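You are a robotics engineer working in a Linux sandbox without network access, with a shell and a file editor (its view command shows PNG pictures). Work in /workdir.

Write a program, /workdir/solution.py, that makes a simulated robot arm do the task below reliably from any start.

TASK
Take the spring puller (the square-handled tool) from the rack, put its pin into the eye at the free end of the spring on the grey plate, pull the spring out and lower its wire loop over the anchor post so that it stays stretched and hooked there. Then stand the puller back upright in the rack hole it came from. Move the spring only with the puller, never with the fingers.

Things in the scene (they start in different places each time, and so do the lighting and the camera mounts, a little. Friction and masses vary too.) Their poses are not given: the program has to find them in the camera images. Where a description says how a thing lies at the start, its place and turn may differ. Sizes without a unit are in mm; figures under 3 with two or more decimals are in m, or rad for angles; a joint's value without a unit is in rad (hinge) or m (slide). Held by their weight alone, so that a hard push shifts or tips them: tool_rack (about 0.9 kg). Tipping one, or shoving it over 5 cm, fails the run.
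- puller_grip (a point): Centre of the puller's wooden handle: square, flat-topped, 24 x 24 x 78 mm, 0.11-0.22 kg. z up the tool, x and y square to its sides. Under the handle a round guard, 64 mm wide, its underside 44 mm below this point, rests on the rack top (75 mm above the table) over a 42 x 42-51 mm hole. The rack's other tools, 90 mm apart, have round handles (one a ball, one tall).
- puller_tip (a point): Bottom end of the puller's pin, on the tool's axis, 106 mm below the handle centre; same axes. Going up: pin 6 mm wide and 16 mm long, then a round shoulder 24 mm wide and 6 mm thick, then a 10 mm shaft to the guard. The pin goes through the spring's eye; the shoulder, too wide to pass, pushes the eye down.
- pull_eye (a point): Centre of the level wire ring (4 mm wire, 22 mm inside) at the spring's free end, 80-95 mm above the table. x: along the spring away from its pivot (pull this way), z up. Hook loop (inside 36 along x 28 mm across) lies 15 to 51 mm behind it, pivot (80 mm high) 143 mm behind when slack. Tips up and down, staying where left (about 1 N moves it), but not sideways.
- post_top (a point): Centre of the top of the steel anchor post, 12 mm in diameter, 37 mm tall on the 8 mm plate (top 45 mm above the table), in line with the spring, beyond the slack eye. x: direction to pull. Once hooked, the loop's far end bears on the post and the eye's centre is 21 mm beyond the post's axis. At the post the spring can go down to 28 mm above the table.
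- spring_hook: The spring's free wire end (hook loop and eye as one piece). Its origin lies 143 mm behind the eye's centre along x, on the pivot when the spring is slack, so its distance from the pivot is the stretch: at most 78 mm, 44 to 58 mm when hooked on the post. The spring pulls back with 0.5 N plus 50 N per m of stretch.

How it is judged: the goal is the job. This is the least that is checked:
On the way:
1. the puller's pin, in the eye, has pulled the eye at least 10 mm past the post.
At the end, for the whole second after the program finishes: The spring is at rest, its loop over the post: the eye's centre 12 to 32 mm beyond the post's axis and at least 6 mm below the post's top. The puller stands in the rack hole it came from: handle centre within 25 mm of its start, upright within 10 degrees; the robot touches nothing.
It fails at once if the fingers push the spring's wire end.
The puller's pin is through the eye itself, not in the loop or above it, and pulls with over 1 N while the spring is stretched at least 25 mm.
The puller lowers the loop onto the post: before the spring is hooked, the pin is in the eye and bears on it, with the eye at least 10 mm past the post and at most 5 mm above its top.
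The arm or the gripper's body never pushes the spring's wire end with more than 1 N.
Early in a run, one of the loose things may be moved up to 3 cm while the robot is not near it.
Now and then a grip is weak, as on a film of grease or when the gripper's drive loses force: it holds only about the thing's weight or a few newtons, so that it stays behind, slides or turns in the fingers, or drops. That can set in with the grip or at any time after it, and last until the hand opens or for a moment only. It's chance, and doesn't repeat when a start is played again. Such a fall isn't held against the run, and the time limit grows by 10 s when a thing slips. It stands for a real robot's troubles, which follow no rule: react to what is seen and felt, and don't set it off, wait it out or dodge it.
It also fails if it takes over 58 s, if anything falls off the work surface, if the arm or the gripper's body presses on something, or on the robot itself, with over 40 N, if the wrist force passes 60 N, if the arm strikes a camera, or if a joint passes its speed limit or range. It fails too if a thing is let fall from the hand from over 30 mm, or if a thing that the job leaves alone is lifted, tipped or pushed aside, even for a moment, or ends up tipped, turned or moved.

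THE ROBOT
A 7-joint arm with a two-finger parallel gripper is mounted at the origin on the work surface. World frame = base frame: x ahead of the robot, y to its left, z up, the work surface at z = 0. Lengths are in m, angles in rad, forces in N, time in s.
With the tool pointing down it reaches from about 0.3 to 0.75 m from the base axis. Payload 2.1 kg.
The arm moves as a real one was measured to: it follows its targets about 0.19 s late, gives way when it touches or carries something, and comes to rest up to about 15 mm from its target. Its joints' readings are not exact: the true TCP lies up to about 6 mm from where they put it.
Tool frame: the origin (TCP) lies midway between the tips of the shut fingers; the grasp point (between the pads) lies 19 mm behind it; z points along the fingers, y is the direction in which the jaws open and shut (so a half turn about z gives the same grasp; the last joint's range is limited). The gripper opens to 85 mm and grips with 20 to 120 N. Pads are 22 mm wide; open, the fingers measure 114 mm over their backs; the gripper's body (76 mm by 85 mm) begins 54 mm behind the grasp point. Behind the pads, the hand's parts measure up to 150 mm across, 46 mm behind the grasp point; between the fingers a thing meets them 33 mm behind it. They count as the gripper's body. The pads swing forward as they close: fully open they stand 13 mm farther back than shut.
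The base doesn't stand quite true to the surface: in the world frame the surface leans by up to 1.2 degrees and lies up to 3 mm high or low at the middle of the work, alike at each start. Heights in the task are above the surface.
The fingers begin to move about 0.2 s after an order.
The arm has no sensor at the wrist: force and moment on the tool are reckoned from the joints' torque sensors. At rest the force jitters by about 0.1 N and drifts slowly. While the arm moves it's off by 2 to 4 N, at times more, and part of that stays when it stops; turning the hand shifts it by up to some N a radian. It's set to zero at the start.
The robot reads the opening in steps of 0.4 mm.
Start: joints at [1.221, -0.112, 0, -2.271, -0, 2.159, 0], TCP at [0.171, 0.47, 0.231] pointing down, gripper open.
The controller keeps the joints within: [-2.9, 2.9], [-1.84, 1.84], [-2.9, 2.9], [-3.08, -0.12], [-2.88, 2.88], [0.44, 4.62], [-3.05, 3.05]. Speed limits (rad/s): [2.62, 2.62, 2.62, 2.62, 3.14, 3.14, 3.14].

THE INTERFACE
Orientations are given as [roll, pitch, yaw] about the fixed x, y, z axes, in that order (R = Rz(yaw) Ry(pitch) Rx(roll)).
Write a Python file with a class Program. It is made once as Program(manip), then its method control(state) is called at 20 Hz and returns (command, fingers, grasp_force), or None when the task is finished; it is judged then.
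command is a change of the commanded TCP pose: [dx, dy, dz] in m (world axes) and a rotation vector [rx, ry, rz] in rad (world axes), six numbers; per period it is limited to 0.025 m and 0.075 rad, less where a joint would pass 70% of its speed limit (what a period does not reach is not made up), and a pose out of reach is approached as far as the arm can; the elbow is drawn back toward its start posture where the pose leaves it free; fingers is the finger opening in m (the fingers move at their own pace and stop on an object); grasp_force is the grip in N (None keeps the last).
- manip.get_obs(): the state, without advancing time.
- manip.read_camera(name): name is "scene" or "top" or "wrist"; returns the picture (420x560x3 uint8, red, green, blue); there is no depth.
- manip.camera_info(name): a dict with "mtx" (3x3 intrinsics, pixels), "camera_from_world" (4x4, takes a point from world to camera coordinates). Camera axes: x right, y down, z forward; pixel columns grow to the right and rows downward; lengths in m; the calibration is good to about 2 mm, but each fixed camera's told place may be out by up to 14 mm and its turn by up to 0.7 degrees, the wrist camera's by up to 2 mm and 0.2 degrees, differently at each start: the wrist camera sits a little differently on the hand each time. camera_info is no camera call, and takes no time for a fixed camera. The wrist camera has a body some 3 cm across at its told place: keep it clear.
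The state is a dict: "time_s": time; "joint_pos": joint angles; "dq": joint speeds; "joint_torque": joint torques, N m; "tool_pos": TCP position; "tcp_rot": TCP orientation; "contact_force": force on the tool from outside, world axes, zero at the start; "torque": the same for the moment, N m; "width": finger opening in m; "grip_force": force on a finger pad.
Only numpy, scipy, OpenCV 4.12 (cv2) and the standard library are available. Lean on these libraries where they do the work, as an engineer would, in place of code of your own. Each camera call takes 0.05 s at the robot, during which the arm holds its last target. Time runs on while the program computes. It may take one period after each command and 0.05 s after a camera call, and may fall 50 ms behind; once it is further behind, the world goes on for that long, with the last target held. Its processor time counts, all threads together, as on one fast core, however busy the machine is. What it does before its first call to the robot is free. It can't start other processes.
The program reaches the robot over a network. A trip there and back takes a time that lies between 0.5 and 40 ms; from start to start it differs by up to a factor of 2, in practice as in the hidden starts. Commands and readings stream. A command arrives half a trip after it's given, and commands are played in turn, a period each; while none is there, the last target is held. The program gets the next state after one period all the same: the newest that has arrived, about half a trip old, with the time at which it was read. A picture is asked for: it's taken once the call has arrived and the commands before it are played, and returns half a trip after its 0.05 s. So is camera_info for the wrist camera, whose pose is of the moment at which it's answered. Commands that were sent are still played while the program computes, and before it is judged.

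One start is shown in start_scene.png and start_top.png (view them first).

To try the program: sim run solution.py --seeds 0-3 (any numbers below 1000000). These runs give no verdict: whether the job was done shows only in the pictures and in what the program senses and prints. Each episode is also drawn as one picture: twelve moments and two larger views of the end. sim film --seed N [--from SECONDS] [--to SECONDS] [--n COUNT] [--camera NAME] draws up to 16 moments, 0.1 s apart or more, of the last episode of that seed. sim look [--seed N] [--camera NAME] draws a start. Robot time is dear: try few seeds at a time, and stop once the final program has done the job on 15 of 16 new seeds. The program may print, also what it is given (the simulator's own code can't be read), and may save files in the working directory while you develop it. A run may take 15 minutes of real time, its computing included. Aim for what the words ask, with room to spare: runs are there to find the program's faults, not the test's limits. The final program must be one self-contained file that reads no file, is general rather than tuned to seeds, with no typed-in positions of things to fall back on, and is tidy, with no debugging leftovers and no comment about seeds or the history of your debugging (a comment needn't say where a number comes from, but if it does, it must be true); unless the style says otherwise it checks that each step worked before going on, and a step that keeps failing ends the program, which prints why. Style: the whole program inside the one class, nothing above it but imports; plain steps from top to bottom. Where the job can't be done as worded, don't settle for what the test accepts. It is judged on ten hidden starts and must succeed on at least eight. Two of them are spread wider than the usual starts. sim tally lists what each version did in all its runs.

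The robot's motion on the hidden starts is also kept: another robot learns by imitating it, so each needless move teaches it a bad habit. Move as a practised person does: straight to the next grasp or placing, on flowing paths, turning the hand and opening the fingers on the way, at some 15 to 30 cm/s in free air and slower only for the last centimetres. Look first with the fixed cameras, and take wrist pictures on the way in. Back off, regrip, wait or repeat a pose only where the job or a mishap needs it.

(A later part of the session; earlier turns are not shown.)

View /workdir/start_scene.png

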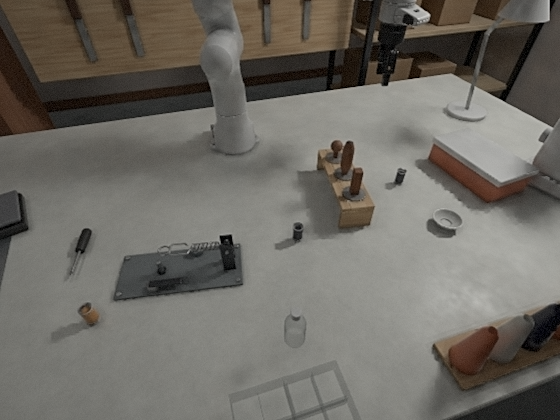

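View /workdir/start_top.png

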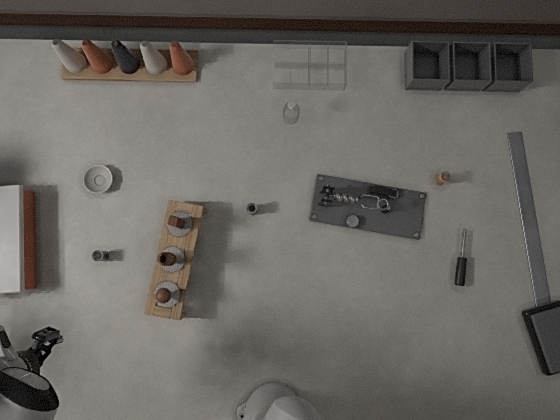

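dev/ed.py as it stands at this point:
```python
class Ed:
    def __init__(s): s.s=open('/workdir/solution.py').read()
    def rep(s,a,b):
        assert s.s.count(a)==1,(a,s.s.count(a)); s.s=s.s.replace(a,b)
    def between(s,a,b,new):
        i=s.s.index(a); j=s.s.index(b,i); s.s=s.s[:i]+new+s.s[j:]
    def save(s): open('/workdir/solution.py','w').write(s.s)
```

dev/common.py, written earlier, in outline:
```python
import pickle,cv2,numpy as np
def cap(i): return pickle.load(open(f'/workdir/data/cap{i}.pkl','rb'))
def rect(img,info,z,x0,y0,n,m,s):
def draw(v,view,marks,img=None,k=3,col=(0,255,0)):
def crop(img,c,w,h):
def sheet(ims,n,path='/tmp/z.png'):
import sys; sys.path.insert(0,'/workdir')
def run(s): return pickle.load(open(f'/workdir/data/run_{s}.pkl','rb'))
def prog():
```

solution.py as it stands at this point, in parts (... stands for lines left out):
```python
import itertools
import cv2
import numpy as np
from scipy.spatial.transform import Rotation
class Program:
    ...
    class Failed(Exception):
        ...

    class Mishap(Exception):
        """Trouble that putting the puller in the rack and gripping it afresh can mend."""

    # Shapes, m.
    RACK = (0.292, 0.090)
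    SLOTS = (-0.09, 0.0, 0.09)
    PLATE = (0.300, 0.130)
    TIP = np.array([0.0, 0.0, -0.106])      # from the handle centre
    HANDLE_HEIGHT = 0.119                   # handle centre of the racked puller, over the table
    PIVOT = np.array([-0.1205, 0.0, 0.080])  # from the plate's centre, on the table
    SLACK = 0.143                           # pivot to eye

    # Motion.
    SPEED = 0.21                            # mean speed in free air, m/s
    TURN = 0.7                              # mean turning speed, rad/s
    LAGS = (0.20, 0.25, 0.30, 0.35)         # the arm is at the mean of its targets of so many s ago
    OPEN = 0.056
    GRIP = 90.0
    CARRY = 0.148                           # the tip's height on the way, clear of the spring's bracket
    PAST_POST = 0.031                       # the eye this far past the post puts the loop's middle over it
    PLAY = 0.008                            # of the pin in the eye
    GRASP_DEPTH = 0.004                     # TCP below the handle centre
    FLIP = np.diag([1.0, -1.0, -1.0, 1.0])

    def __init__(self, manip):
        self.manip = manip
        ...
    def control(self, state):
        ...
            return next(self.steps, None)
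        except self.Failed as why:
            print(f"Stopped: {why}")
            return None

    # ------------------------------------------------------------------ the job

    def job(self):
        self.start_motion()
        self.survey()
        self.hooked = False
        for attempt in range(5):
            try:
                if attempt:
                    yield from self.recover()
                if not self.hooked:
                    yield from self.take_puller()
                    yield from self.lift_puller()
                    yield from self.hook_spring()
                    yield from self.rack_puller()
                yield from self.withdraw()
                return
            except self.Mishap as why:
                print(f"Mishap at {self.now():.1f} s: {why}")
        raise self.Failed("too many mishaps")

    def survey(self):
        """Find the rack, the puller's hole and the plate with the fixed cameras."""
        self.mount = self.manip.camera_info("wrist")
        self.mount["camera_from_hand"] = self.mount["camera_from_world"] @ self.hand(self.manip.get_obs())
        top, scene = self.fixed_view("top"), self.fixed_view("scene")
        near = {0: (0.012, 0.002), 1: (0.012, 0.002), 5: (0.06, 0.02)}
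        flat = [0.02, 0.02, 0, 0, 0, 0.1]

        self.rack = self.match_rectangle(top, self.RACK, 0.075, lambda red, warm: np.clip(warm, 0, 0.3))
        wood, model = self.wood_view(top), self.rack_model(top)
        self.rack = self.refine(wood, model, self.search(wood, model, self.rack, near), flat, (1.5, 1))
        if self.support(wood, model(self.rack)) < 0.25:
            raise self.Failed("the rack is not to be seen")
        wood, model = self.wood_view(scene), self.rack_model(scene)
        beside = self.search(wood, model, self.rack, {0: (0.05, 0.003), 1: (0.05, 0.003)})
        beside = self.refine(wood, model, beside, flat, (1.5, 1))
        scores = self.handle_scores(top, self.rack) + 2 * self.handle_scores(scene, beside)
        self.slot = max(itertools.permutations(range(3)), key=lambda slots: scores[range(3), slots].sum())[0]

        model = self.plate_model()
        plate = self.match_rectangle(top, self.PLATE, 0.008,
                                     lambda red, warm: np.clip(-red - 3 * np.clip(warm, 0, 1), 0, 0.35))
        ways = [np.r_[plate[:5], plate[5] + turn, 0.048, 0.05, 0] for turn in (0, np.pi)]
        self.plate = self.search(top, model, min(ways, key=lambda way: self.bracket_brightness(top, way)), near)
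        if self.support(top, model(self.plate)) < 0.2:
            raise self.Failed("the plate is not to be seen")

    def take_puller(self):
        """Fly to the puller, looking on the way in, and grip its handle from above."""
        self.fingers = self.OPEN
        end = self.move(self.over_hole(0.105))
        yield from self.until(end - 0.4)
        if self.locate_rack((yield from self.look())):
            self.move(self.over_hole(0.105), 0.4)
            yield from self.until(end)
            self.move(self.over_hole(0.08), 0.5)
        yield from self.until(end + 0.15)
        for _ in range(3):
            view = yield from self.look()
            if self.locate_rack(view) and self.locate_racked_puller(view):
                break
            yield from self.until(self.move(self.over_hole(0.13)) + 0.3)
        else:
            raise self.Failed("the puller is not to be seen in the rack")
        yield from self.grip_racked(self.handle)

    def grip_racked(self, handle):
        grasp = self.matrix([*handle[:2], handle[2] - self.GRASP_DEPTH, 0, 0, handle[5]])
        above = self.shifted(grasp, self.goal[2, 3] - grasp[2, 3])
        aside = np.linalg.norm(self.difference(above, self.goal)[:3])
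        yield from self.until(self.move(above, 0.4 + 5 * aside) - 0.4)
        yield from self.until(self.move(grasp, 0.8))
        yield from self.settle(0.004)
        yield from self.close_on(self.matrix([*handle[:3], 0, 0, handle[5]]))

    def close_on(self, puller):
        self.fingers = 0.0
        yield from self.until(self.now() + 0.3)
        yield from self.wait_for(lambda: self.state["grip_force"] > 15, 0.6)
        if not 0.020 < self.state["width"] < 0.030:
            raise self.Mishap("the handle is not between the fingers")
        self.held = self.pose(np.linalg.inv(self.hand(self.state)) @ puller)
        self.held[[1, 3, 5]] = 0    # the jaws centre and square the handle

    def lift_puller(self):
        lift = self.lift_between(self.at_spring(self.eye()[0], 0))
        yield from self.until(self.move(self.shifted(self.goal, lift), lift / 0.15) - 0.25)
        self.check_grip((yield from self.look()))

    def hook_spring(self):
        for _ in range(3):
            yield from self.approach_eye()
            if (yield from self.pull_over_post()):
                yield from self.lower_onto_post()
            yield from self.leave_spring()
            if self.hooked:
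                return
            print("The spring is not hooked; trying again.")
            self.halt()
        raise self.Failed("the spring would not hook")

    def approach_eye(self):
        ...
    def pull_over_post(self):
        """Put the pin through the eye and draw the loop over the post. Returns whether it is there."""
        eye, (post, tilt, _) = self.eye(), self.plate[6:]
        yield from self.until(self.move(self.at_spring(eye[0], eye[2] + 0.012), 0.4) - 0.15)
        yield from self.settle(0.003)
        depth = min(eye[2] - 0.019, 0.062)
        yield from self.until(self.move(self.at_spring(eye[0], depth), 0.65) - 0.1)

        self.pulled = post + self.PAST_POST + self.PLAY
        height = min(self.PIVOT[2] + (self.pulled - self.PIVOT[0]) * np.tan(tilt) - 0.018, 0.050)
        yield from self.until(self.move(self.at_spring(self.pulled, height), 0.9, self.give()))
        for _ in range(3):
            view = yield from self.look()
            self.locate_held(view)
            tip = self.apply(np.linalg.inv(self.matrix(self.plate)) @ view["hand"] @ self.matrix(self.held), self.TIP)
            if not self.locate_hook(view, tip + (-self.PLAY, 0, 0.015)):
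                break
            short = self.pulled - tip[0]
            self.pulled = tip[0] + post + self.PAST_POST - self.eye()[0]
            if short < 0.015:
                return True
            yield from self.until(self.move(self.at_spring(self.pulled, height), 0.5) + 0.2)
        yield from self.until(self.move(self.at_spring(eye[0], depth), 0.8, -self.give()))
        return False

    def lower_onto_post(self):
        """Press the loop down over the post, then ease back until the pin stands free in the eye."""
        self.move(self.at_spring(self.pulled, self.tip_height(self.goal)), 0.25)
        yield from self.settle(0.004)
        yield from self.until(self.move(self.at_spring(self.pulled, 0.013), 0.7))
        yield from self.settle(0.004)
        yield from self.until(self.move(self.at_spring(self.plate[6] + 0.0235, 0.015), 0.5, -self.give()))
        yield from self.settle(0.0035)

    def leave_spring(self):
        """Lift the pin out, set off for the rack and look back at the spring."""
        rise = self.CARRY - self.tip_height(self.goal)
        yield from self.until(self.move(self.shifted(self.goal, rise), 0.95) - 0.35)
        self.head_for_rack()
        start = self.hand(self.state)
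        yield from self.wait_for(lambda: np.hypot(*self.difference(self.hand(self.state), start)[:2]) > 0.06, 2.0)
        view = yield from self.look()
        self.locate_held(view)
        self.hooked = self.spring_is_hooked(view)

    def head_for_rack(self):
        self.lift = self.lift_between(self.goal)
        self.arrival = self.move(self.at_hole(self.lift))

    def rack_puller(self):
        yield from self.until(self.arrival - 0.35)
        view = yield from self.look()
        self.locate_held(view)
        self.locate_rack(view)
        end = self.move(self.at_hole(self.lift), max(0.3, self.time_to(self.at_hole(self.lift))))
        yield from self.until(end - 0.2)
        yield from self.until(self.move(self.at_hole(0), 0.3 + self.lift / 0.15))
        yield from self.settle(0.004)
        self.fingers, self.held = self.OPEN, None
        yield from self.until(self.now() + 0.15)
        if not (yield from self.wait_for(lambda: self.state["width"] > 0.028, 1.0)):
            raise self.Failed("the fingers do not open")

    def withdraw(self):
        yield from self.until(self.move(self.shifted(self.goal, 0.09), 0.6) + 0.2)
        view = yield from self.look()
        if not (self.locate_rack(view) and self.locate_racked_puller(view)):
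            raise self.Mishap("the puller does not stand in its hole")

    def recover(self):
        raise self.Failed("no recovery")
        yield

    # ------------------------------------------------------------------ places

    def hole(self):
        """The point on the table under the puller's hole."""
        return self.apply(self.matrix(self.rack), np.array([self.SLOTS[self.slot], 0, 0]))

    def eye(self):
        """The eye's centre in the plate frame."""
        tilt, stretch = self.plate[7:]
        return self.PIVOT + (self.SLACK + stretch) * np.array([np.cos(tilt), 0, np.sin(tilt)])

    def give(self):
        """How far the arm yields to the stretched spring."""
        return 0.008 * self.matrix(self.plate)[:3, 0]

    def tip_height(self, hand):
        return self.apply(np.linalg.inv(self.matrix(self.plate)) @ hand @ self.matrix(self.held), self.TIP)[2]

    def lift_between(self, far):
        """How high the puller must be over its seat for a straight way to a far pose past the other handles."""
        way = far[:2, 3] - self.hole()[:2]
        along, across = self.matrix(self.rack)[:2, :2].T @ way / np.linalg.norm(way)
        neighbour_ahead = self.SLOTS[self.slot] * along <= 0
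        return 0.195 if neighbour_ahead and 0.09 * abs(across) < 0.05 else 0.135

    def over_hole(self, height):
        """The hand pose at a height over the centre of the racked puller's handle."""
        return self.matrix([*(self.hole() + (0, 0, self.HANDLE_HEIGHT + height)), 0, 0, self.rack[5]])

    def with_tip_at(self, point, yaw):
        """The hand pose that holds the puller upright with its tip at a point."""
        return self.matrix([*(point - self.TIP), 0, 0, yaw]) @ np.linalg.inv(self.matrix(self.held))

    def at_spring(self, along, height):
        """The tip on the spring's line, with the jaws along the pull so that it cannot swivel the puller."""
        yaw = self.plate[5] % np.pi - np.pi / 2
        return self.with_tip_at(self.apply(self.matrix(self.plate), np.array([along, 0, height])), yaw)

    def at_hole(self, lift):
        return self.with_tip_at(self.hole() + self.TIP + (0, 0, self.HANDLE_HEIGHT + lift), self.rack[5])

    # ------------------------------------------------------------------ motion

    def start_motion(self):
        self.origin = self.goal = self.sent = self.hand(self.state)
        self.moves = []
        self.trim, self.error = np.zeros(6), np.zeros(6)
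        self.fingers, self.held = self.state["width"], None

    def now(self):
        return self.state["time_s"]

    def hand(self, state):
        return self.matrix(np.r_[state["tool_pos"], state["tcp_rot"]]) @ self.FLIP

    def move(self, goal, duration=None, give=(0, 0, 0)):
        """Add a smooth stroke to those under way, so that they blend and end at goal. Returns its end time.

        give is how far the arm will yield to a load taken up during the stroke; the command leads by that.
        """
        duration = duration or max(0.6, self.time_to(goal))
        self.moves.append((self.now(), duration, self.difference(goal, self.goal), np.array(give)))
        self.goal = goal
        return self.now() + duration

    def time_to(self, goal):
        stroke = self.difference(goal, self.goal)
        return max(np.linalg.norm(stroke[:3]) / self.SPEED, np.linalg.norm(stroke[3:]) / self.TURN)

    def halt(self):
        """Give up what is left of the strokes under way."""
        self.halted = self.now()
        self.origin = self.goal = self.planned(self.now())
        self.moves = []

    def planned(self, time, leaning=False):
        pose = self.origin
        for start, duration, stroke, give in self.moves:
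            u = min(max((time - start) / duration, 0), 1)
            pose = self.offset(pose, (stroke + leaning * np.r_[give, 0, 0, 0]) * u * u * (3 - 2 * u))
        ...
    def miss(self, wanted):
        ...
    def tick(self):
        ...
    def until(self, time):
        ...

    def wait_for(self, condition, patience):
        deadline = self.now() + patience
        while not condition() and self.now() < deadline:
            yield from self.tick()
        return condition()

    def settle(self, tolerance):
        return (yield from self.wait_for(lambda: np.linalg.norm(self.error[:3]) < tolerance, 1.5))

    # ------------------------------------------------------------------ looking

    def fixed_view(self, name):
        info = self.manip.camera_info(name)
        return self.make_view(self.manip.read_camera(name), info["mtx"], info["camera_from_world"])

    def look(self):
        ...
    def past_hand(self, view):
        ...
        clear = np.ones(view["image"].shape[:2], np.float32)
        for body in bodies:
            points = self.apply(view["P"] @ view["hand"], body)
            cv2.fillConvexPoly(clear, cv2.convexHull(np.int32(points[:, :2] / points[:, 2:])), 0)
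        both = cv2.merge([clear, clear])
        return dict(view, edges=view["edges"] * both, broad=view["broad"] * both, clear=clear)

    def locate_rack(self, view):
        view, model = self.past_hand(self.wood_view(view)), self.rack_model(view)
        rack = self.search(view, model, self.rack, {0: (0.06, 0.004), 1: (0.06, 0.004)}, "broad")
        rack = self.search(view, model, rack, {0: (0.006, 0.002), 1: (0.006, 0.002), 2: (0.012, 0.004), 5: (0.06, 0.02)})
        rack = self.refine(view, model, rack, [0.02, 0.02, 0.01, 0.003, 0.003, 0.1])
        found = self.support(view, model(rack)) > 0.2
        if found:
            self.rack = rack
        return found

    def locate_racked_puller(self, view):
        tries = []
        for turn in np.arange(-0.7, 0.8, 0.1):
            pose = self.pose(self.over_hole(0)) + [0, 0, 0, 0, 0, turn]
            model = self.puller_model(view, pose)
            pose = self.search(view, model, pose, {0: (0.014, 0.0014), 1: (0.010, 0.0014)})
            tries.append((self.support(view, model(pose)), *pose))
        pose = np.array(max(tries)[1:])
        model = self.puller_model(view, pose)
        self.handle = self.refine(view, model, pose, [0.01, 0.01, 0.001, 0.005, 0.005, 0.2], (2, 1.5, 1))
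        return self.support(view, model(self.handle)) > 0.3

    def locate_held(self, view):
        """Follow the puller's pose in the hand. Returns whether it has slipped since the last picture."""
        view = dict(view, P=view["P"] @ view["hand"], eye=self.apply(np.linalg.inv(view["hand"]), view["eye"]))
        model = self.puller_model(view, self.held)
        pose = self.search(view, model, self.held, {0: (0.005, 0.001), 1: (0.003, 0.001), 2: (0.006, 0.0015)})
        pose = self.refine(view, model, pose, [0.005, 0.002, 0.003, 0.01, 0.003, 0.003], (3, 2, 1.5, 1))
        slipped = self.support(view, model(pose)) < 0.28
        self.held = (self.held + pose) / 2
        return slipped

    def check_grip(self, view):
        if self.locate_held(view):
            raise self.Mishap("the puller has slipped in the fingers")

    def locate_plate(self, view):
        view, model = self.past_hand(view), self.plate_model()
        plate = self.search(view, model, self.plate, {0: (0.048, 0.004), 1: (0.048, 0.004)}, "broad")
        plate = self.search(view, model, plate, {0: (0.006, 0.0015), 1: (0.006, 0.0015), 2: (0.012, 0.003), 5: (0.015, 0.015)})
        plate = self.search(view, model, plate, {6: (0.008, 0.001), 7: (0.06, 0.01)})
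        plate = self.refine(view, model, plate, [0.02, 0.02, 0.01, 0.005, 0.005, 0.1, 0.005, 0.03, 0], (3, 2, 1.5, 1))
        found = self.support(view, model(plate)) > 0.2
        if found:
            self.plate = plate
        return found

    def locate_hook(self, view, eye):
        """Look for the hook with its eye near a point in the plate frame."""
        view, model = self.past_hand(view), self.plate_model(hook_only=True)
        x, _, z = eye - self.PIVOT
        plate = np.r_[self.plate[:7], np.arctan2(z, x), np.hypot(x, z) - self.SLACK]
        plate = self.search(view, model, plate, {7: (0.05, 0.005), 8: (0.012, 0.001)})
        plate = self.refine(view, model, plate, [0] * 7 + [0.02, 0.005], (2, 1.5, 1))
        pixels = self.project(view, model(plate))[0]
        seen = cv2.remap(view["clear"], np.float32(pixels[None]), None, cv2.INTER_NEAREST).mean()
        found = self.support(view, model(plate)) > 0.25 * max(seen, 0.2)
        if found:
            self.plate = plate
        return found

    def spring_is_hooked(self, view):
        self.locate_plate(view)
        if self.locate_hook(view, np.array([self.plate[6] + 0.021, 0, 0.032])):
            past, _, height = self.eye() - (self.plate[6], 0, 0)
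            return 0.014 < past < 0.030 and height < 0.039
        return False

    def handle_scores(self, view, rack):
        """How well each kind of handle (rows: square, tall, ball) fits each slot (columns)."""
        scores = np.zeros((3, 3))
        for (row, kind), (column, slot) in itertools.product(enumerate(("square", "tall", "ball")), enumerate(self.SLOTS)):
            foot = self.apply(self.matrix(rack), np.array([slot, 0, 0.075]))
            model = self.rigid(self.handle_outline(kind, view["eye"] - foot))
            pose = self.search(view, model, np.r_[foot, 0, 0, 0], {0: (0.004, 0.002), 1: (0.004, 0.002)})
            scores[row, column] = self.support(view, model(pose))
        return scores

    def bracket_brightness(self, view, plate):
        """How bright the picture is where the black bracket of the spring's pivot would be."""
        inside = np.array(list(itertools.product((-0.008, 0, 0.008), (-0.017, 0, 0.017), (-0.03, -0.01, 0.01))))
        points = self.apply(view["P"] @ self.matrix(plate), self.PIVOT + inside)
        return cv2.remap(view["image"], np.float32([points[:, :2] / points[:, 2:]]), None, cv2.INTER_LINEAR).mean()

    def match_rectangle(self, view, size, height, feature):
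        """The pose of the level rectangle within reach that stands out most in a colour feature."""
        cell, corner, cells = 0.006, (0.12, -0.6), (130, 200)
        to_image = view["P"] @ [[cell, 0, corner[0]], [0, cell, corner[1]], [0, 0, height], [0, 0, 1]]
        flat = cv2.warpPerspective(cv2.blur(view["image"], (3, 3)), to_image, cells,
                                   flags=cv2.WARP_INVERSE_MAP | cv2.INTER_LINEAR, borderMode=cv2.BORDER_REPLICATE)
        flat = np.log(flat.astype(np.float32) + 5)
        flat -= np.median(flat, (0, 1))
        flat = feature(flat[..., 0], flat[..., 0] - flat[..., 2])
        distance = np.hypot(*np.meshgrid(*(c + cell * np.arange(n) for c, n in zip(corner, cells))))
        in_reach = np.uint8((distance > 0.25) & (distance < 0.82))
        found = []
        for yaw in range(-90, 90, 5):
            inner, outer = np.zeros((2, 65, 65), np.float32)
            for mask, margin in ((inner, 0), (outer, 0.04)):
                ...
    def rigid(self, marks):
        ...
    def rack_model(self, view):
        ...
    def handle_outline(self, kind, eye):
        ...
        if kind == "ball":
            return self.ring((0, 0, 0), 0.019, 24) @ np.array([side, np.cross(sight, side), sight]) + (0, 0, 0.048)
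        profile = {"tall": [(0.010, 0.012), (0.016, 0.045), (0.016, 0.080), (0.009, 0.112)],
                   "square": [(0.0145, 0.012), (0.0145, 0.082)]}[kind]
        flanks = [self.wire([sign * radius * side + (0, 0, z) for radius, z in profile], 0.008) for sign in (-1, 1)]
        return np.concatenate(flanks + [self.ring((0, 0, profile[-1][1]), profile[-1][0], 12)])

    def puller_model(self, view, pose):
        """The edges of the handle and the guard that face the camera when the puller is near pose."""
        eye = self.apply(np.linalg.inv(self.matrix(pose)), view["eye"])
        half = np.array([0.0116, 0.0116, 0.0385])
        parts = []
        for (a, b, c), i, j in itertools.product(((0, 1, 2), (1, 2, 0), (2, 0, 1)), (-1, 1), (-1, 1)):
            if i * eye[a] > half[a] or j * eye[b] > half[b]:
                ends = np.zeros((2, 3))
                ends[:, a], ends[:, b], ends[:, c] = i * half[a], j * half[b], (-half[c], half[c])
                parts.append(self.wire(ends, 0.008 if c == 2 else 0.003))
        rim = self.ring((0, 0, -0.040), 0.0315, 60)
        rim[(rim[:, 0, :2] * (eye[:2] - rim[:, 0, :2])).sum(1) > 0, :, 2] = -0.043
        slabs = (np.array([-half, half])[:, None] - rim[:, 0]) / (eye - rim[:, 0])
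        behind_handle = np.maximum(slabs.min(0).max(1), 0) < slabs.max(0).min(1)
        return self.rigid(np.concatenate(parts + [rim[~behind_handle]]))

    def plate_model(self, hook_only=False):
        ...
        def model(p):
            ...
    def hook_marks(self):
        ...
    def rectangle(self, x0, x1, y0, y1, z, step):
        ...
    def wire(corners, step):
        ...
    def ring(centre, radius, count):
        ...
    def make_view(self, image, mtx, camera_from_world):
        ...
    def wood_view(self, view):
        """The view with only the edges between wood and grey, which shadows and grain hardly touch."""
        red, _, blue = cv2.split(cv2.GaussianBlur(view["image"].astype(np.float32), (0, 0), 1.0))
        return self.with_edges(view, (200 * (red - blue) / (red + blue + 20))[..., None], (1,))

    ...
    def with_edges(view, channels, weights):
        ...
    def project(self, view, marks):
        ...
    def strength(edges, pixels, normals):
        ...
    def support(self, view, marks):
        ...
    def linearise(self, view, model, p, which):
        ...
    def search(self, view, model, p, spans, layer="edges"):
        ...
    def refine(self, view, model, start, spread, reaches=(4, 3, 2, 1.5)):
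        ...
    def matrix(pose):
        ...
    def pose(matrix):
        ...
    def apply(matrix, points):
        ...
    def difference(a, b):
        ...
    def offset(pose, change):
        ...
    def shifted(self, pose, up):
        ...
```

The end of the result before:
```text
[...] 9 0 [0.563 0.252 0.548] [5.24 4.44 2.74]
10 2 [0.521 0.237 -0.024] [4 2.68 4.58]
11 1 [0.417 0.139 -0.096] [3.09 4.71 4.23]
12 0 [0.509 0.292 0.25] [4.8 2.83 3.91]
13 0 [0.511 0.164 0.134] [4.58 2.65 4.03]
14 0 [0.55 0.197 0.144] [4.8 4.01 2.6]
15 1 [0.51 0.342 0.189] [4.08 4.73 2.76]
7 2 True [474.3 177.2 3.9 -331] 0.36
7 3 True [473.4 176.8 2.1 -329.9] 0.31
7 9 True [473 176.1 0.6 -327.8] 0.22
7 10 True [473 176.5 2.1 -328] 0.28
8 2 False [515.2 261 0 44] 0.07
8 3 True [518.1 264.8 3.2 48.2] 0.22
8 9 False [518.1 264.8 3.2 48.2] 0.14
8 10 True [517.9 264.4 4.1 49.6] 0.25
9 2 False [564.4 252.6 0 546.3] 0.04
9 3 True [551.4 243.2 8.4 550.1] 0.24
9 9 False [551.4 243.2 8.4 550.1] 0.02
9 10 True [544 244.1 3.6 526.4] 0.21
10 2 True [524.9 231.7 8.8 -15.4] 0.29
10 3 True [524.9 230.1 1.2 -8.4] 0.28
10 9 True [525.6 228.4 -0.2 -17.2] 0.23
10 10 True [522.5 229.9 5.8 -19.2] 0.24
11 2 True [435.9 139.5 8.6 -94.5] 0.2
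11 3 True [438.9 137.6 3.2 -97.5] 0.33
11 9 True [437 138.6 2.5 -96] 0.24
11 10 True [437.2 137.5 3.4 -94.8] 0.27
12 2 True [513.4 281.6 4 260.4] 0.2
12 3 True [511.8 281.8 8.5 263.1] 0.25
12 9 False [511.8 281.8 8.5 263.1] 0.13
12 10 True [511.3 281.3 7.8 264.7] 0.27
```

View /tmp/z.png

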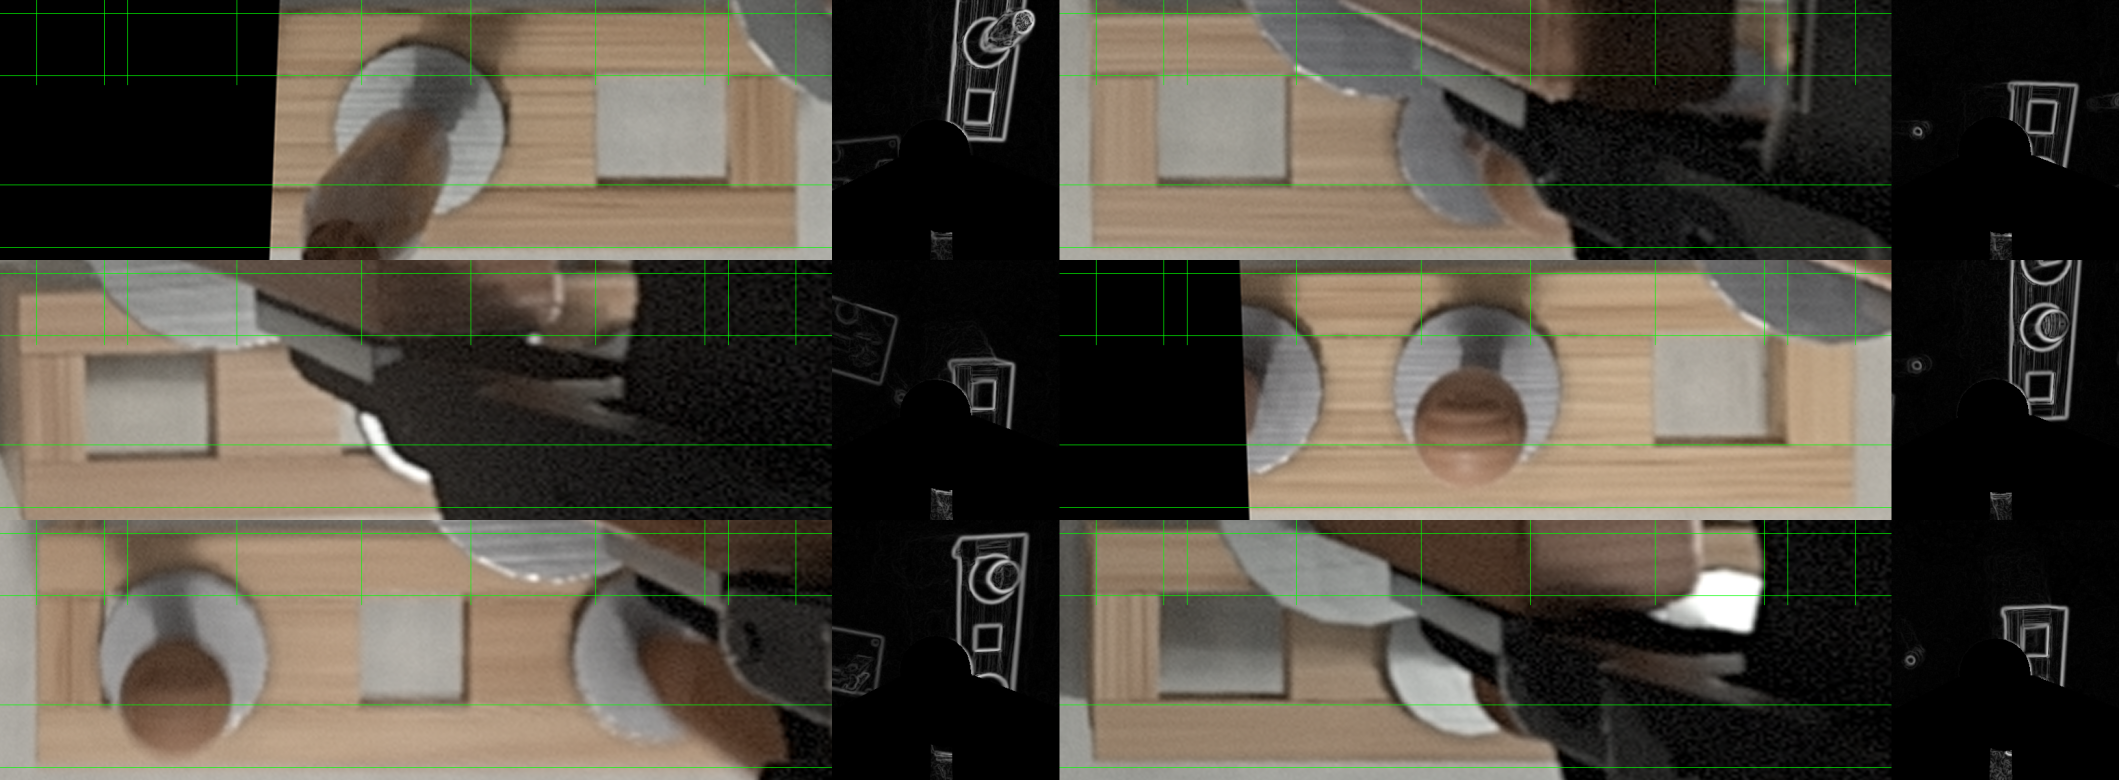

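```bash
cd /workdir/dev; python3 - <<'E'
from ed import Ed
e=Ed()
e.rep("(200 * (red - blue)","(400 * (red - blue)")
e.rep('''    PLATE = (0.300''','''    HOLES = (-0.093, 0.0, 0.093)            # the end holes are longer, outwards
    PLATE = (0.300''')
e.between("    def job(self)","    def survey",'''    def job(self):
        self.start_motion()
        self.survey()
        yield from self.tick()
        self.hooked = False
        for attempt in range(5):
            try:
                if attempt:
                    yield from self.recover()
                if not self.hooked:
                    yield from self.take_puller()
                    yield from self.lift_puller()
                    yield from self.hook_spring()
                    yield from self.rack_puller()
                return
            except self.Mishap as why:
                print(f"Mishap at {self.now():.1f} s: {why}")
        raise self.Failed("too many mishaps")

''')
e.between("    def take_puller","    def hook_spring",'''    def take_puller(self):
        """Fly to the puller, looking on the way in, and grip its handle from above."""
        self.fingers = self.OPEN
        end = self.move(self.over_slot(0.105))
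        yield from self.until(end - 0.3)
        if self.locate_rack((yield from self.look())):
            self.move(self.over_slot(0.105), 0.4)
            yield from self.until(end)
            self.move(self.over_slot(0.08), 0.5)
        yield from self.until(end + 0.15)
        if not self.puller_is_racked((yield from self.look())):
            yield from self.until(self.move(self.over_slot(0.13)) + 0.3)
            if not self.puller_is_racked((yield from self.look())):
                raise self.Mishap("the puller is not to be seen in the rack")

        handle = self.matrix([*self.handle[:3], 0, 0, self.handle[5]])
        above = self.shifted(handle, self.goal[2, 3] - handle[2, 3])
        aside = np.linalg.norm(self.difference(above, self.goal)[:3])
        yield from self.until(self.move(above, 0.4 + 5 * aside) - 0.4)
        yield from self.until(self.move(self.shifted(handle, -self.GRASP_DEPTH), 0.8))
        yield from self.close_on(handle)

    def close_on(self, puller):
        if not (yield from self.settle(0.004, 0.006)):
            raise self.Mishap("the hand does not get to the handle")
        self.fingers = 0.0
        yield from self.until(self.now() + 0.3)
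        yield from self.wait_for(lambda: self.state["grip_force"] > 15, 0.6)
        if not 0.020 < self.state["width"] < 0.030:
            raise self.Mishap("the handle is not between the fingers")
        self.held = self.pose(np.linalg.inv(self.hand(self.state)) @ puller)
        self.held[[1, 3, 5]] = 0    # the jaws centre and square the handle

    def lift_puller(self):
        """Centre the puller in its hole, so that its shoulder clears the rack, and draw it out."""
        view = yield from self.look()
        self.gauge_held(view)
        self.rack[2] += (view["hand"] @ self.matrix(self.held))[2, 3] - self.over_slot(0)[2, 3]
        centre = self.hole() + self.TIP + (0, 0, self.HANDLE_HEIGHT + 0.004)
        centre[:2] -= self.SWERVE * centre[:2] / np.linalg.norm(centre[:2])
        yield from self.until(self.move(self.with_tip_at(centre, self.pose(self.goal)[5]), 0.3) - 0.2)
        lift = self.lift_between(self.at_spring(self.eye()[0], 0))
        yield from self.until(self.move(self.shifted(self.goal, lift), lift / 0.135) - 0.3)
        self.check_grip((yield from self.look()))

''')
e.rep('''    PAST_POST =''','''    SWERVE = 0.002                          # the arm strays outwards as it starts to rise
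    PAST_POST =''')
e.rep('''        yield from self.settle(0.003)
        depth''','''        yield from self.settle(0.003, 0.008)
        depth''')
e.between("    def lower_onto_post","    def leave_spring",'''    def lower_onto_post(self):
        """Press the loop down over the post, then ease back until the pin stands free in the eye."""
        self.move(self.at_spring(self.pulled, self.tip_height(self.goal)), 0.25)
        yield from self.settle(0.005, 0.01)
        yield from self.until(self.move(self.at_spring(self.pulled, 0.013), 0.7))
        yield from self.settle(0.006, 0.004)
        yield from self.until(self.move(self.at_spring(self.plate[6] + 0.0235, 0.016), 0.5, -self.give()))
        yield from self.settle(0.0045, 0.01)

''')
e.between("    def head_for_rack","    # ------------------------------------------------------------------ places",'''    def head_for_rack(self):
        self.lift = self.lift_between(self.goal)
        self.arrival = self.move(self.at_hole(self.lift))

    def rack_puller(self):
        """Finish the way to the rack, lower the puller into its hole, let go and see that it stands."""
        yield from self.until(self.arrival - 0.35)
        for _ in range(3):
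            self.locate_held((yield from self.look()))
            above = self.at_hole(self.lift)
            yield from self.until(self.move(above, max(0.3, 1.5 * self.time_to(above))) - 0.2)
            yield from self.until(self.move(self.at_hole(0.075), max(0.4, (self.lift - 0.075) / 0.12)) - 0.25)
            yield from self.settle(0.005, 0.02)
            end = self.move(self.at_hole(0), 0.8)
            yield from self.wait_for(lambda: self.now() > end + 0.1 or self.error[2] < -0.012, 1.0)
            if (yield from self.settle(0.008, 0.006, 0.3)):
                break
            print("The puller does not go into the hole; trying again.")
            self.halt()
            self.lift = 0.135
            yield from self.until(self.move(self.at_hole(self.lift)) + 0.3)
            self.locate_rack((yield from self.look()))
        else:
            raise self.Failed("the puller does not go into the hole")

        self.fingers, self.held = self.OPEN, None
        yield from self.until(self.now() + 0.15)
        if not (yield from self.wait_for(lambda: self.state["width"] > 0.028, 1.0)):
            raise self.Failed("the fingers do not open")
        end = self.move(self.goal @ self.matrix([0, 0, 0.09, 0, 0, 0]), 0.6)
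        if self.goal[2, 2] < 0.95:
            yield from self.until(self.move(self.shifted(self.goal, 0.08), 0.8) - 0.3)
            end = self.move(self.over_slot(0.105))
        yield from self.until(end + 0.2)
        if not self.puller_is_racked((yield from self.look())):
            raise self.Mishap("the puller does not stand in its hole")

    # ------------------------------------------------------------------ after a mishap

    def recover(self):
        """Get the puller back into the rack from wherever it is, and leave the hand open above it."""
        self.halt()
        if self.held is None:
            if not (yield from self.find_puller()):
                return
            yield from self.pick_up_puller()
        elif np.hypot(*(self.goal[:2, 3] - self.hole()[:2])) < 0.03:
            self.lift = max(0.075, self.goal[2, 3] - self.at_hole(0)[2, 3])
            self.arrival = self.now() + 0.6
        else:
            rise = max(0, self.CARRY - self.tip_height(self.goal))
            yield from self.until(self.move(self.shifted(self.goal, rise), 0.5) - 0.3)
            self.head_for_rack()
        yield from self.rack_puller()

    def find_puller(self):
        """Rise and look for the puller. Returns False if it is in its hole, True if it lies about."""
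        self.fingers = self.OPEN
        x, y = self.goal[:2, 3]
        yield from self.until(self.move(self.shifted(self.goal, max(0, 0.22 - self.goal[2, 3]))) - 0.3)
        if np.hypot(*((x, y) - self.hole()[:2])) < 0.12:
            yield from self.until(self.move(self.over_slot(0.12)) + 0.3)
            if self.puller_is_racked((yield from self.look())):
                return False
        for ahead in (0.03, 0.15, -0.1):
            spot = np.array([x, y]) * np.clip(np.hypot(x, y) + ahead, 0.35, 0.68) / np.hypot(x, y)
            yield from self.until(self.move(self.matrix([*spot, 0.32, 0, 0, np.arctan2(y, x)])) + 0.4)
            if self.locate_fallen_puller((yield from self.look())):
                return True
        raise self.Failed("the puller is lost")

    def pick_up_puller(self):
        """Grip the fallen puller at a slant, stand it upright in the air and set off for the rack."""
        over = self.pose(self.slanted_grasp()[0])
        yield from self.until(self.move(self.matrix([*self.fallen[:2], 0.17, 0, 0, over[5]])) + 0.4)
        if not self.locate_fallen_puller((yield from self.look())):
            raise self.Mishap("the fallen puller is no longer seen")
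        grasp, puller = self.slanted_grasp()
        self.fingers = 0.046
        yield from self.until(self.move(grasp @ self.matrix([0, 0, 0.06, 0, 0, 0])) - 0.1)
        yield from self.until(self.move(grasp, 0.7) + 0.1)
        yield from self.close_on(puller)
        self.gauge_held((yield from self.look()))
        yield from self.until(self.move(self.shifted(self.goal, 0.2), 1.2) - 0.4)
        self.lift = 0.195
        start, end = self.pose(self.goal), self.pose(self.at_hole(self.lift))
        halfway = [*(start[:2] + end[:2]) / 2, 0.32, 0, 0, (start[5] + end[5]) / 2]
        yield from self.until(self.move(self.matrix(halfway)) - 0.5)
        self.arrival = self.move(self.at_hole(self.lift))

    def slanted_grasp(self):
        """The hand pose for the fallen puller, and the puller's pose with y along the jaws."""
        puller = self.matrix(self.fallen)
        bearing = np.arctan2(puller[1, 3], puller[0, 3])
        left = np.array([-np.sin(bearing), np.cos(bearing), 0])
        turns = [puller @ self.matrix([0, 0, 0, 0, 0, quarter * np.pi / 2]) for quarter in range(4)]
        level = sorted(turns, key=lambda turned: abs(turned[2, 1]))[:2]
        puller = max(level, key=lambda turned: turned[:3, 1] @ left)
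        lean = np.arctan2(-puller[2, 0], puller[2, 2])
        slant = lean - np.clip(0.4 * lean, -0.66, 0.66)
        return puller @ self.matrix([0, 0, 0.010, 0, -slant, 0]) @ self.matrix([0, 0, -0.013, 0, 0, 0]), puller

''')
e.rep("np.array([self.SLOTS[self.slot], 0, 0]))","np.array([self.HOLES[self.slot], 0, 0]))")
e.between("    def over_hole","    def with_tip_at",'''    def over_slot(self, height):
        """The hand pose at a height over where the centre of the racked puller's handle should be."""
        point = self.apply(self.matrix(self.rack), np.array([self.SLOTS[self.slot], 0, self.HANDLE_HEIGHT + height]))
        return self.matrix([*point, 0, 0, self.rack[5]])

''')
e.between("    def at_hole","    # ------------------------------------------------------------------ motion",'''    def at_hole(self, lift):
        """The puller over its seat; a slanted hand comes from the rack's side that is easier to reach."""
        tip = self.hole() + self.TIP + (0, 0, self.HANDLE_HEIGHT + lift)
        if abs(self.held[4]) < 0.35:
            return self.with_tip_at(tip, self.rack[5])
        sides = [self.with_tip_at(tip, self.rack[5] + turn) for turn in (-np.pi / 2, np.pi / 2)]
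        return min(sides, key=lambda hand: abs(np.linalg.norm(hand[:2, 3] + 0.3 * hand[:2, 2]) - 0.5))

''')
e.between("    def settle","    # ------------------------------------------------------------------ looking",'''    def settle(self, level, upright, patience=1.5):
        """Go on as soon as the working point follows its plan within a level and an upright tolerance."""
        return (yield from self.wait_for(lambda: np.hypot(*self.error[:2]) < level and abs(self.error[2]) < upright, patience))

''')
e.rep("        self.halted = self.now()\n","")
e.between("    def locate_rack","    def locate_plate",'''    def locate_rack(self, view):
        wood, model = self.past_hand(self.wood_view(view)), self.rack_model(view)
        both = dict(wood, edges=(wood["edges"] + view["edges"] * wood["clear"][..., None]) / 2)
        rack = self.search(wood, model, self.rack, {0: (0.06, 0.004), 1: (0.06, 0.004)}, "broad")
        rack = self.search(both, model, rack, {0: (0.006, 0.002), 1: (0.006, 0.002), 2: (0.012, 0.004), 5: (0.06, 0.02)})
        rack = self.refine(both, model, rack, [0.02, 0.02, 0.005, 0.003, 0.003, 0.1], (3, 2, 1.5, 1))
        found = self.support(wood, model(rack)) > 0.2
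        if found:
            self.rack = rack
        return found

    def puller_is_racked(self, view):
        """Locate the rack, and the puller in it."""
        if not self.locate_rack(view):
            return False
        tries = []
        for turn in np.arange(-0.7, 0.8, 0.1):
            pose = self.pose(self.over_slot(0)) + [0, 0, 0, 0, 0, turn]
            model = self.puller_model(view, pose)
            pose = self.search(view, model, pose, {0: (0.012, 0.0015), 1: (0.010, 0.0015)})
            tries.append((self.support(view, model(pose)), *pose))
        pose = np.array(max(tries)[1:])
        model = self.puller_model(view, pose)
        self.handle = self.refine(view, model, pose, [0.01, 0.01, 0.001, 0.005, 0.005, 0.2], (2, 1.5, 1))
        return self.support(view, model(self.handle)) > 0.33

    def locate_fallen_puller(self, view):
        """Try the puller's ways of lying on every patch of wood colour apart from the rack."""
        view = self.past_hand(view)
        red, _, blue = cv2.split(cv2.GaussianBlur(view["image"].astype(np.float32), (0, 0), 1.5))
        warmth = (red - blue) / (red + blue + 20)
        wood = np.uint8((warmth - np.median(warmth) > 0.08) & (view["clear"] > 0))
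        x, y = np.array(self.RACK) / 2 + 0.005
        corners = self.apply(view["P"] @ self.matrix(self.rack), np.array(list(itertools.product((-x, x), (-y, y), (0, 0.075)))))
        if corners[:, 2].min() > 0.02:
            cv2.fillConvexPoly(wood, cv2.convexHull(np.int32(corners[:, :2] / corners[:, 2:])), 0)
        _, _, stats, centres = cv2.connectedComponentsWithStats(wood)
        tries = []
        for area, centre in zip(stats[1:, cv2.CC_STAT_AREA], centres[1:]):
            ray = np.linalg.solve(view["P"][:, :3], np.r_[centre, 1])
            depth = (0.025 - view["eye"][2]) / ray[2]
            if not 0.0007 < area * (depth / self.mount["mtx"][0, 0]) ** 2 < 0.005:
                continue
            for (lean, height), spin in itertools.product(((1.8, 0.024), (1.15, 0.047)), (0, 0.5, -0.5)):
                spot = view["eye"] + ray * (height + 0.005 - view["eye"][2]) / ray[2]
                turns = Rotation.from_euler("ZYZ", [(heading, lean, spin) for heading in np.arange(0, 2 * np.pi, 0.15)])
                poses = [np.r_[spot, angles] for angles in turns.as_euler("xyz")]
                tries += [(self.support(dict(view, edges=view["broad"]), self.puller_model(view, pose)(pose)), *pose) for pose in poses]
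        best = 0
        for _, *pose in sorted(tries, reverse=True)[:8]:
            model = self.puller_model(view, pose)
            shift = lambda p, pose=pose: self.apply(self.offset(self.matrix(pose), p), model(np.zeros(6)))
            change = self.search(view, shift, np.zeros(6), {0: (0.009, 0.0015), 1: (0.009, 0.0015), 5: (0.1, 0.05)})
            change = self.refine(view, shift, change, [0.01, 0.01, 0.004, 0.1, 0.1, 0.1])
            support = self.support(view, shift(change))
            if support > best:
                best, self.fallen = support, self.pose(self.offset(self.matrix(pose), change))
        return best > 0.3

    def in_hand(self, view):
        """The view in the hand's frame."""
        return dict(view, P=view["P"] @ view["hand"], eye=self.apply(np.linalg.inv(view["hand"]), view["eye"]))

    def gauge_held(self, view):
        """Measure where the puller sits in the fingers that have just closed on it."""
        view = self.in_hand(view)
        model = self.puller_model(view, self.held, outline=True)
        pose = self.search(view, model, self.held, {0: (0.005, 0.001), 1: (0.003, 0.001), 2: (0.004, 0.001)})
        self.held = self.refine(view, model, pose, [0.005, 0.002, 0.002, 0.01, 0.005, 0.003], (2, 1.5, 1))

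    def locate_held(self, view):
        """Follow the puller as it may slide or swivel between the pads. Returns whether it has."""
        view = self.in_hand(view)
        model = self.puller_model(view, self.held, outline=True)
        steady = self.refine(view, model, self.held, [0.002, 0.001, 0.001, 0.003, 0.003, 0.002], (1.5, 1))
        pads, tries = np.array([0, 0, 0.019]), []
        for swivel in np.arange(-0.6, 0.61, 0.1):
            turned = self.matrix([*pads, 0, swivel, 0]) @ self.matrix([*-pads, 0, 0, 0]) @ self.matrix(self.held)
            for slide in (0, -0.018, -0.036):
                pose = self.pose(turned @ self.matrix([0, 0, slide, 0, 0, 0]))
                pose = self.search(view, model, pose, {0: (0.008, 0.002), 2: (0.009, 0.003)}, "broad")
                tries.append((self.support(dict(view, edges=view["broad"]), model(pose)), *pose))
        pose = np.array(max(tries)[1:])
        pose = self.refine(view, self.puller_model(view, pose, outline=True), pose, [0.005, 0.002, 0.005, 0.03, 0.05, 0.003])
        moved = np.linalg.norm(self.apply(self.matrix(pose), self.TIP) - self.apply(self.matrix(self.held), self.TIP))
        slipped = moved > 0.005 and self.support(view, model(pose)) > self.support(view, model(steady)) + 0.05
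        self.held = pose if slipped else self.held + 0.3 * (steady - self.held)
        return slipped

    def check_grip(self, view):
        if self.locate_held(view):
            raise self.Mishap("the puller has slipped in the fingers")

''')
e.rep("def puller_model(self, view, pose):","def puller_model(self, view, pose, outline=False):")
e.rep('''            if i * eye[a] > half[a] or j * eye[b] > half[b]:''','''            if sum((i * eye[a] > half[a], j * eye[b] > half[b])) in ((1,) if outline else (1, 2)):''')
e.save()
E
cat > t12.py <<'E'
from common import *
import time
g=prog(); ref=g.refine; acc=[]
def r(v,m,*a):
    p=ref(v,m,*a); acc.append((p,g.support(v,m(p)))); return p
g.refine=r
for s in range(7,13):
    V=run(s)['views']
    for i in (2,3,10):
        w=view(g,V[i]); t=time.time(); ok=g.locate_rack(w); print(s,i,ok,np.round(g.rack[[0,1,2,5]]*1e3,1),round(g.support(g.past_hand(g.wood_view(w)),g.rack_model(w)(g.rack)),2),round(time.time()-t,3))
    w=view(g,V[4]); g.gauge_held(w); h=g.held; print('  gauge',np.round(h*1e3,1))
    for i in range(4,10):
        w=view(g,V[i]); g.held=h; t=time.time(); sl=g.locate_held(w); h=g.held
        print('    ',i,sl,np.round(acc[-2][0]*1e3,1),round(acc[-2][1],2),np.round(acc[-1][0]*1e3,1),round(acc[-1][1],2),round(time.time()-t,3))
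E
python3 t12.py
```

```text
7 2 True [474.3 177.5 4.2 -331.2] 0.47 0.063
7 3 True [473.6 176.8 2.2 -329.3] 0.41 0.056
7 10 True [473.5 176.7 1.6 -331.1] 0.36 0.06
  gauge [-0.6 -0.4 5.9 -2.8 -5.7 -0.1]
     4 False [-0.7 -0.5 6 -3.1 -5.7 -0.1] 0.46 [-3.1 -1.3 10.3 16 -44.4 0.2] 0.49 0.057
     5 False [-0.7 -0.5 6 -3.1 -5.6 -0.1] 0.39 [-1.4 -1 8.1 13.6 -36.5 -0.1] 0.44 0.057
     6 False [-0.3 -0.4 5.6 -3.6 -6.5 -0.1] 0.41 [-0.8 -0.5 6.8 1.1 -25.2 -0.1] 0.45 0.056
     7 False [-0.5 -0.6 5.8 -3 -5.9 -0.1] 0.39 [-1.1 -0.8 6.9 1.5 -18.3 -0.2] 0.4 0.055
     8 False [-0.2 -0.4 5.5 -3.3 -6.4 -0.1] 0.41 [-0.4 -0.3 6.2 3.7 -21.7 0.3] 0.45 0.054
     9 False [-0.5 -0.4 5.8 -3.5 -6.1 -0.1] 0.47 [-2.5 -0.8 9.6 4.8 -42.5 -0.3] 0.5 0.053
8 2 False [515.2 261 0 44] 0.1 0.051
8 3 True [517.2 264.4 4 46.7] 0.3 0.053
8 10 True [517.6 264.5 3 47] 0.33 0.046
  gauge [-2.5 -0.3 8 -5.6 -1.6 -0.1]
     4 False [-2.5 -0.3 8.1 -5.9 -1.6 -0.2] 0.45 [-2.7 -0.4 8.7 -3.3 -10 -0.3] 0.46 0.061
     5 False [-2.6 -0.3 8.2 -5.3 -1.3 -0.1] 0.43 [-3.8 -0.7 10.3 9.1 -17.2 -0.4] 0.46 0.071
     6 False [-2.7 -0.4 8.3 -5.2 -1.2 -0.1] 0.41 [-2.8 -0.5 8.6 -1.4 -0.2 -0.2] 0.42 0.057
     7 False [-2.7 -0.3 8.3 -4.9 -1.1 -0.1] 0.4 [-2.8 -0.4 8.5 0.6 -0.4 -0.3] 0.41 0.05
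     8 False [-2.4 -0.3 8 -5.2 -1.6 -0.2] 0.39 [-2.8 -0.7 9 15 -12.2 -0.2] 0.43 0.051
     9 False [-2.3 -0.3 7.9 -5.2 -1.9 -0.3] 0.44 [-2.9 -0.5 9.2 2.9 -13.7 -0.5] 0.46 0.043
9 2 False [564.4 252.6 0 546.3] 0.06 0.053
9 3 True [552.2 244.1 6.6 549.1] 0.33 0.058
9 10 True [544.6 244.3 4.2 523.4] 0.29 0.051
  gauge [0.8 0.7 1.5 -3 -10.4 -0.1]
     4 False [0.8 0.7 1.6 -3 -10.5 -0.2] 0.38 [-0.1 0.5 2.7 1.6 -11.7 -0.2] 0.39 0.054
     5 False [0.4 0.7 1.5 -3.2 -10.8 -0.2] 0.38 [-0.3 0.4 2.3 4.2 -22.1 -0.3] 0.39 0.059
     6 False [0.4 0.7 1.5 -3.5 -11.1 -0.2] 0.34 [0.1 0.4 2.2 2 -32.3 -0.4] 0.35 0.051
     7 False [0.3 0.7 1.5 -3.2 -10.8 -0.2] 0.33 [0.1 0.6 1.8 -2.8 -20.7 -0.4] 0.33 0.056
     8 False [0.2 0.6 1.6 -3.1 -10.8 -0.2] 0.33 [0.5 0.7 1.7 -2.9 -30 -0.3] 0.33 0.049
     9 False [0.9 0.6 1.5 -3.8 -11.4 -0.3] 0.4 [0.1 0.4 3.1 1.9 -27.1 -0.3] 0.4 0.052
10 2 True [523.8 232.1 5.1 -15.7] 0.39 0.049
10 3 True [523.3 230.4 5.2 -19.4] 0.36 0.065
10 10 True [523.4 230.2 4.3 -19.5] 0.33 0.052
  gauge [-0.6 -1.3 5.9 -0.7 -6.4 -0]
     4 False [-0.6 -1.4 6 -0.6 -6.5 -0] 0.5 [-2.2 -1.8 8.8 14.4 -33.1 0.4] 0.52 0.05
     5 False [-0.6 -1.3 5.9 -0.6 -6.6 -0.1] 0.41 [-1 -1.4 13.1 -3.1 17.1 0.1] 0.43 0.051
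     6 False [-0.3 -1.3 5.6 -0.7 -7.1 -0.1] 0.4 [-1.6 -1.4 13.2 3 31.8 0] 0.41 0.051
     7 False [-0.7 -1.3 6 -0.7 -6.7 -0.1] 0.36 [-1.5 -1.4 13.3 1.6 29.5 0.1] 0.38 0.05
     8 False [-0.2 -1.2 5.5 -0.8 -7.4 -0.1] 0.43 [-1.4 -1.3 7.8 5.6 -32.3 -0.2] 0.48 0.05
     9 False [-0.6 -1.3 5.9 -0.4 -6.9 -0.1] 0.52 [-1.8 -1.7 8.1 11.7 -28.3 -0] 0.54 0.05
11 2 True [436.8 139.2 6.4 -95.7] 0.29 0.049
11 3 True [439 137.7 3.4 -97.3] 0.44 0.045
11 10 True [437.6 137.6 3.4 -95.5] 0.36 0.047
  gauge [-2.2 0.1 2.4 0.3 -6.3 -0.1]
     4 False [-2.2 0.1 2.4 0.3 -6.4 -0.1] 0.47 [-2.7 0.2 3.1 7.3 -6.3 -0.2] 0.46 0.044
     5 False [-1.9 0.2 2.5 0.5 -6.3 -0.1] 0.41 [-3 0.1 3.9 10.8 -6 -0.3] 0.42 0.058
     6 False [-1.6 0 2.1 0.8 -6.4 -0.1] 0.37 [-2.2 -0.1 3.1 19.1 -15.7 0] 0.39 0.061
     7 True [-1.5 -0.1 2 0.4 -6.7 -0.1] 0.35 [-4.7 0.6 7.5 18.8 -43.4 0.1] 0.43 0.062
     8 False [-5 0.6 7.7 19.1 -43 0.2] 0.48 [-4.7 0.6 6.9 13.2 -28.3 0.3] 0.5 0.05
     9 False [-5.1 0.5 8 18.7 -42.9 0.2] 0.45 [-5.3 0.5 8.1 18.3 -41 0.5] 0.46 0.049
12 2 True [512.6 282 7.1 258] 0.26 0.045
12 3 True [511.5 282.3 6 263.1] 0.34 0.047
12 10 True [510.8 281.8 5.3 262.9] 0.35 0.04
  gauge [0.5 0.4 2.1 1.9 -1.1 0.1]
     4 False [0.5 0.4 2.1 2.1 -1.1 0.1] 0.39 [-0.3 0.2 3.5 7.7 -13.6 0.4] 0.4 0.037
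     5 False [0.5 0.7 2.1 1.6 -1.4 0.1] 0.39 [-1.4 0.9 5.3 2.8 -10 0] 0.38 0.053
     6 False [0.5 0.6 2.6 1.3 -1.3 0.1] 0.4 [-0.3 0.3 4.2 0.3 -14.6 0.2] 0.4 0.055
     7 False [0.1 0.6 3 1.5 -0.8 0.1] 0.41 [-3.4 0.1 9.3 14.4 -44.1 0.3] 0.44 0.07
     8 False [0.4 0.6 2.8 1.2 -1.1 0.1] 0.38 [-3.7 0 9.2 16.2 -39.7 0.2] 0.4 0.051
     9 True [0.2 0.4 2.5 1.5 -1 0.2] 0.43 [-2.7 -0.8 7.7 23.9 -43.7 0.2] 0.5 0.059
```

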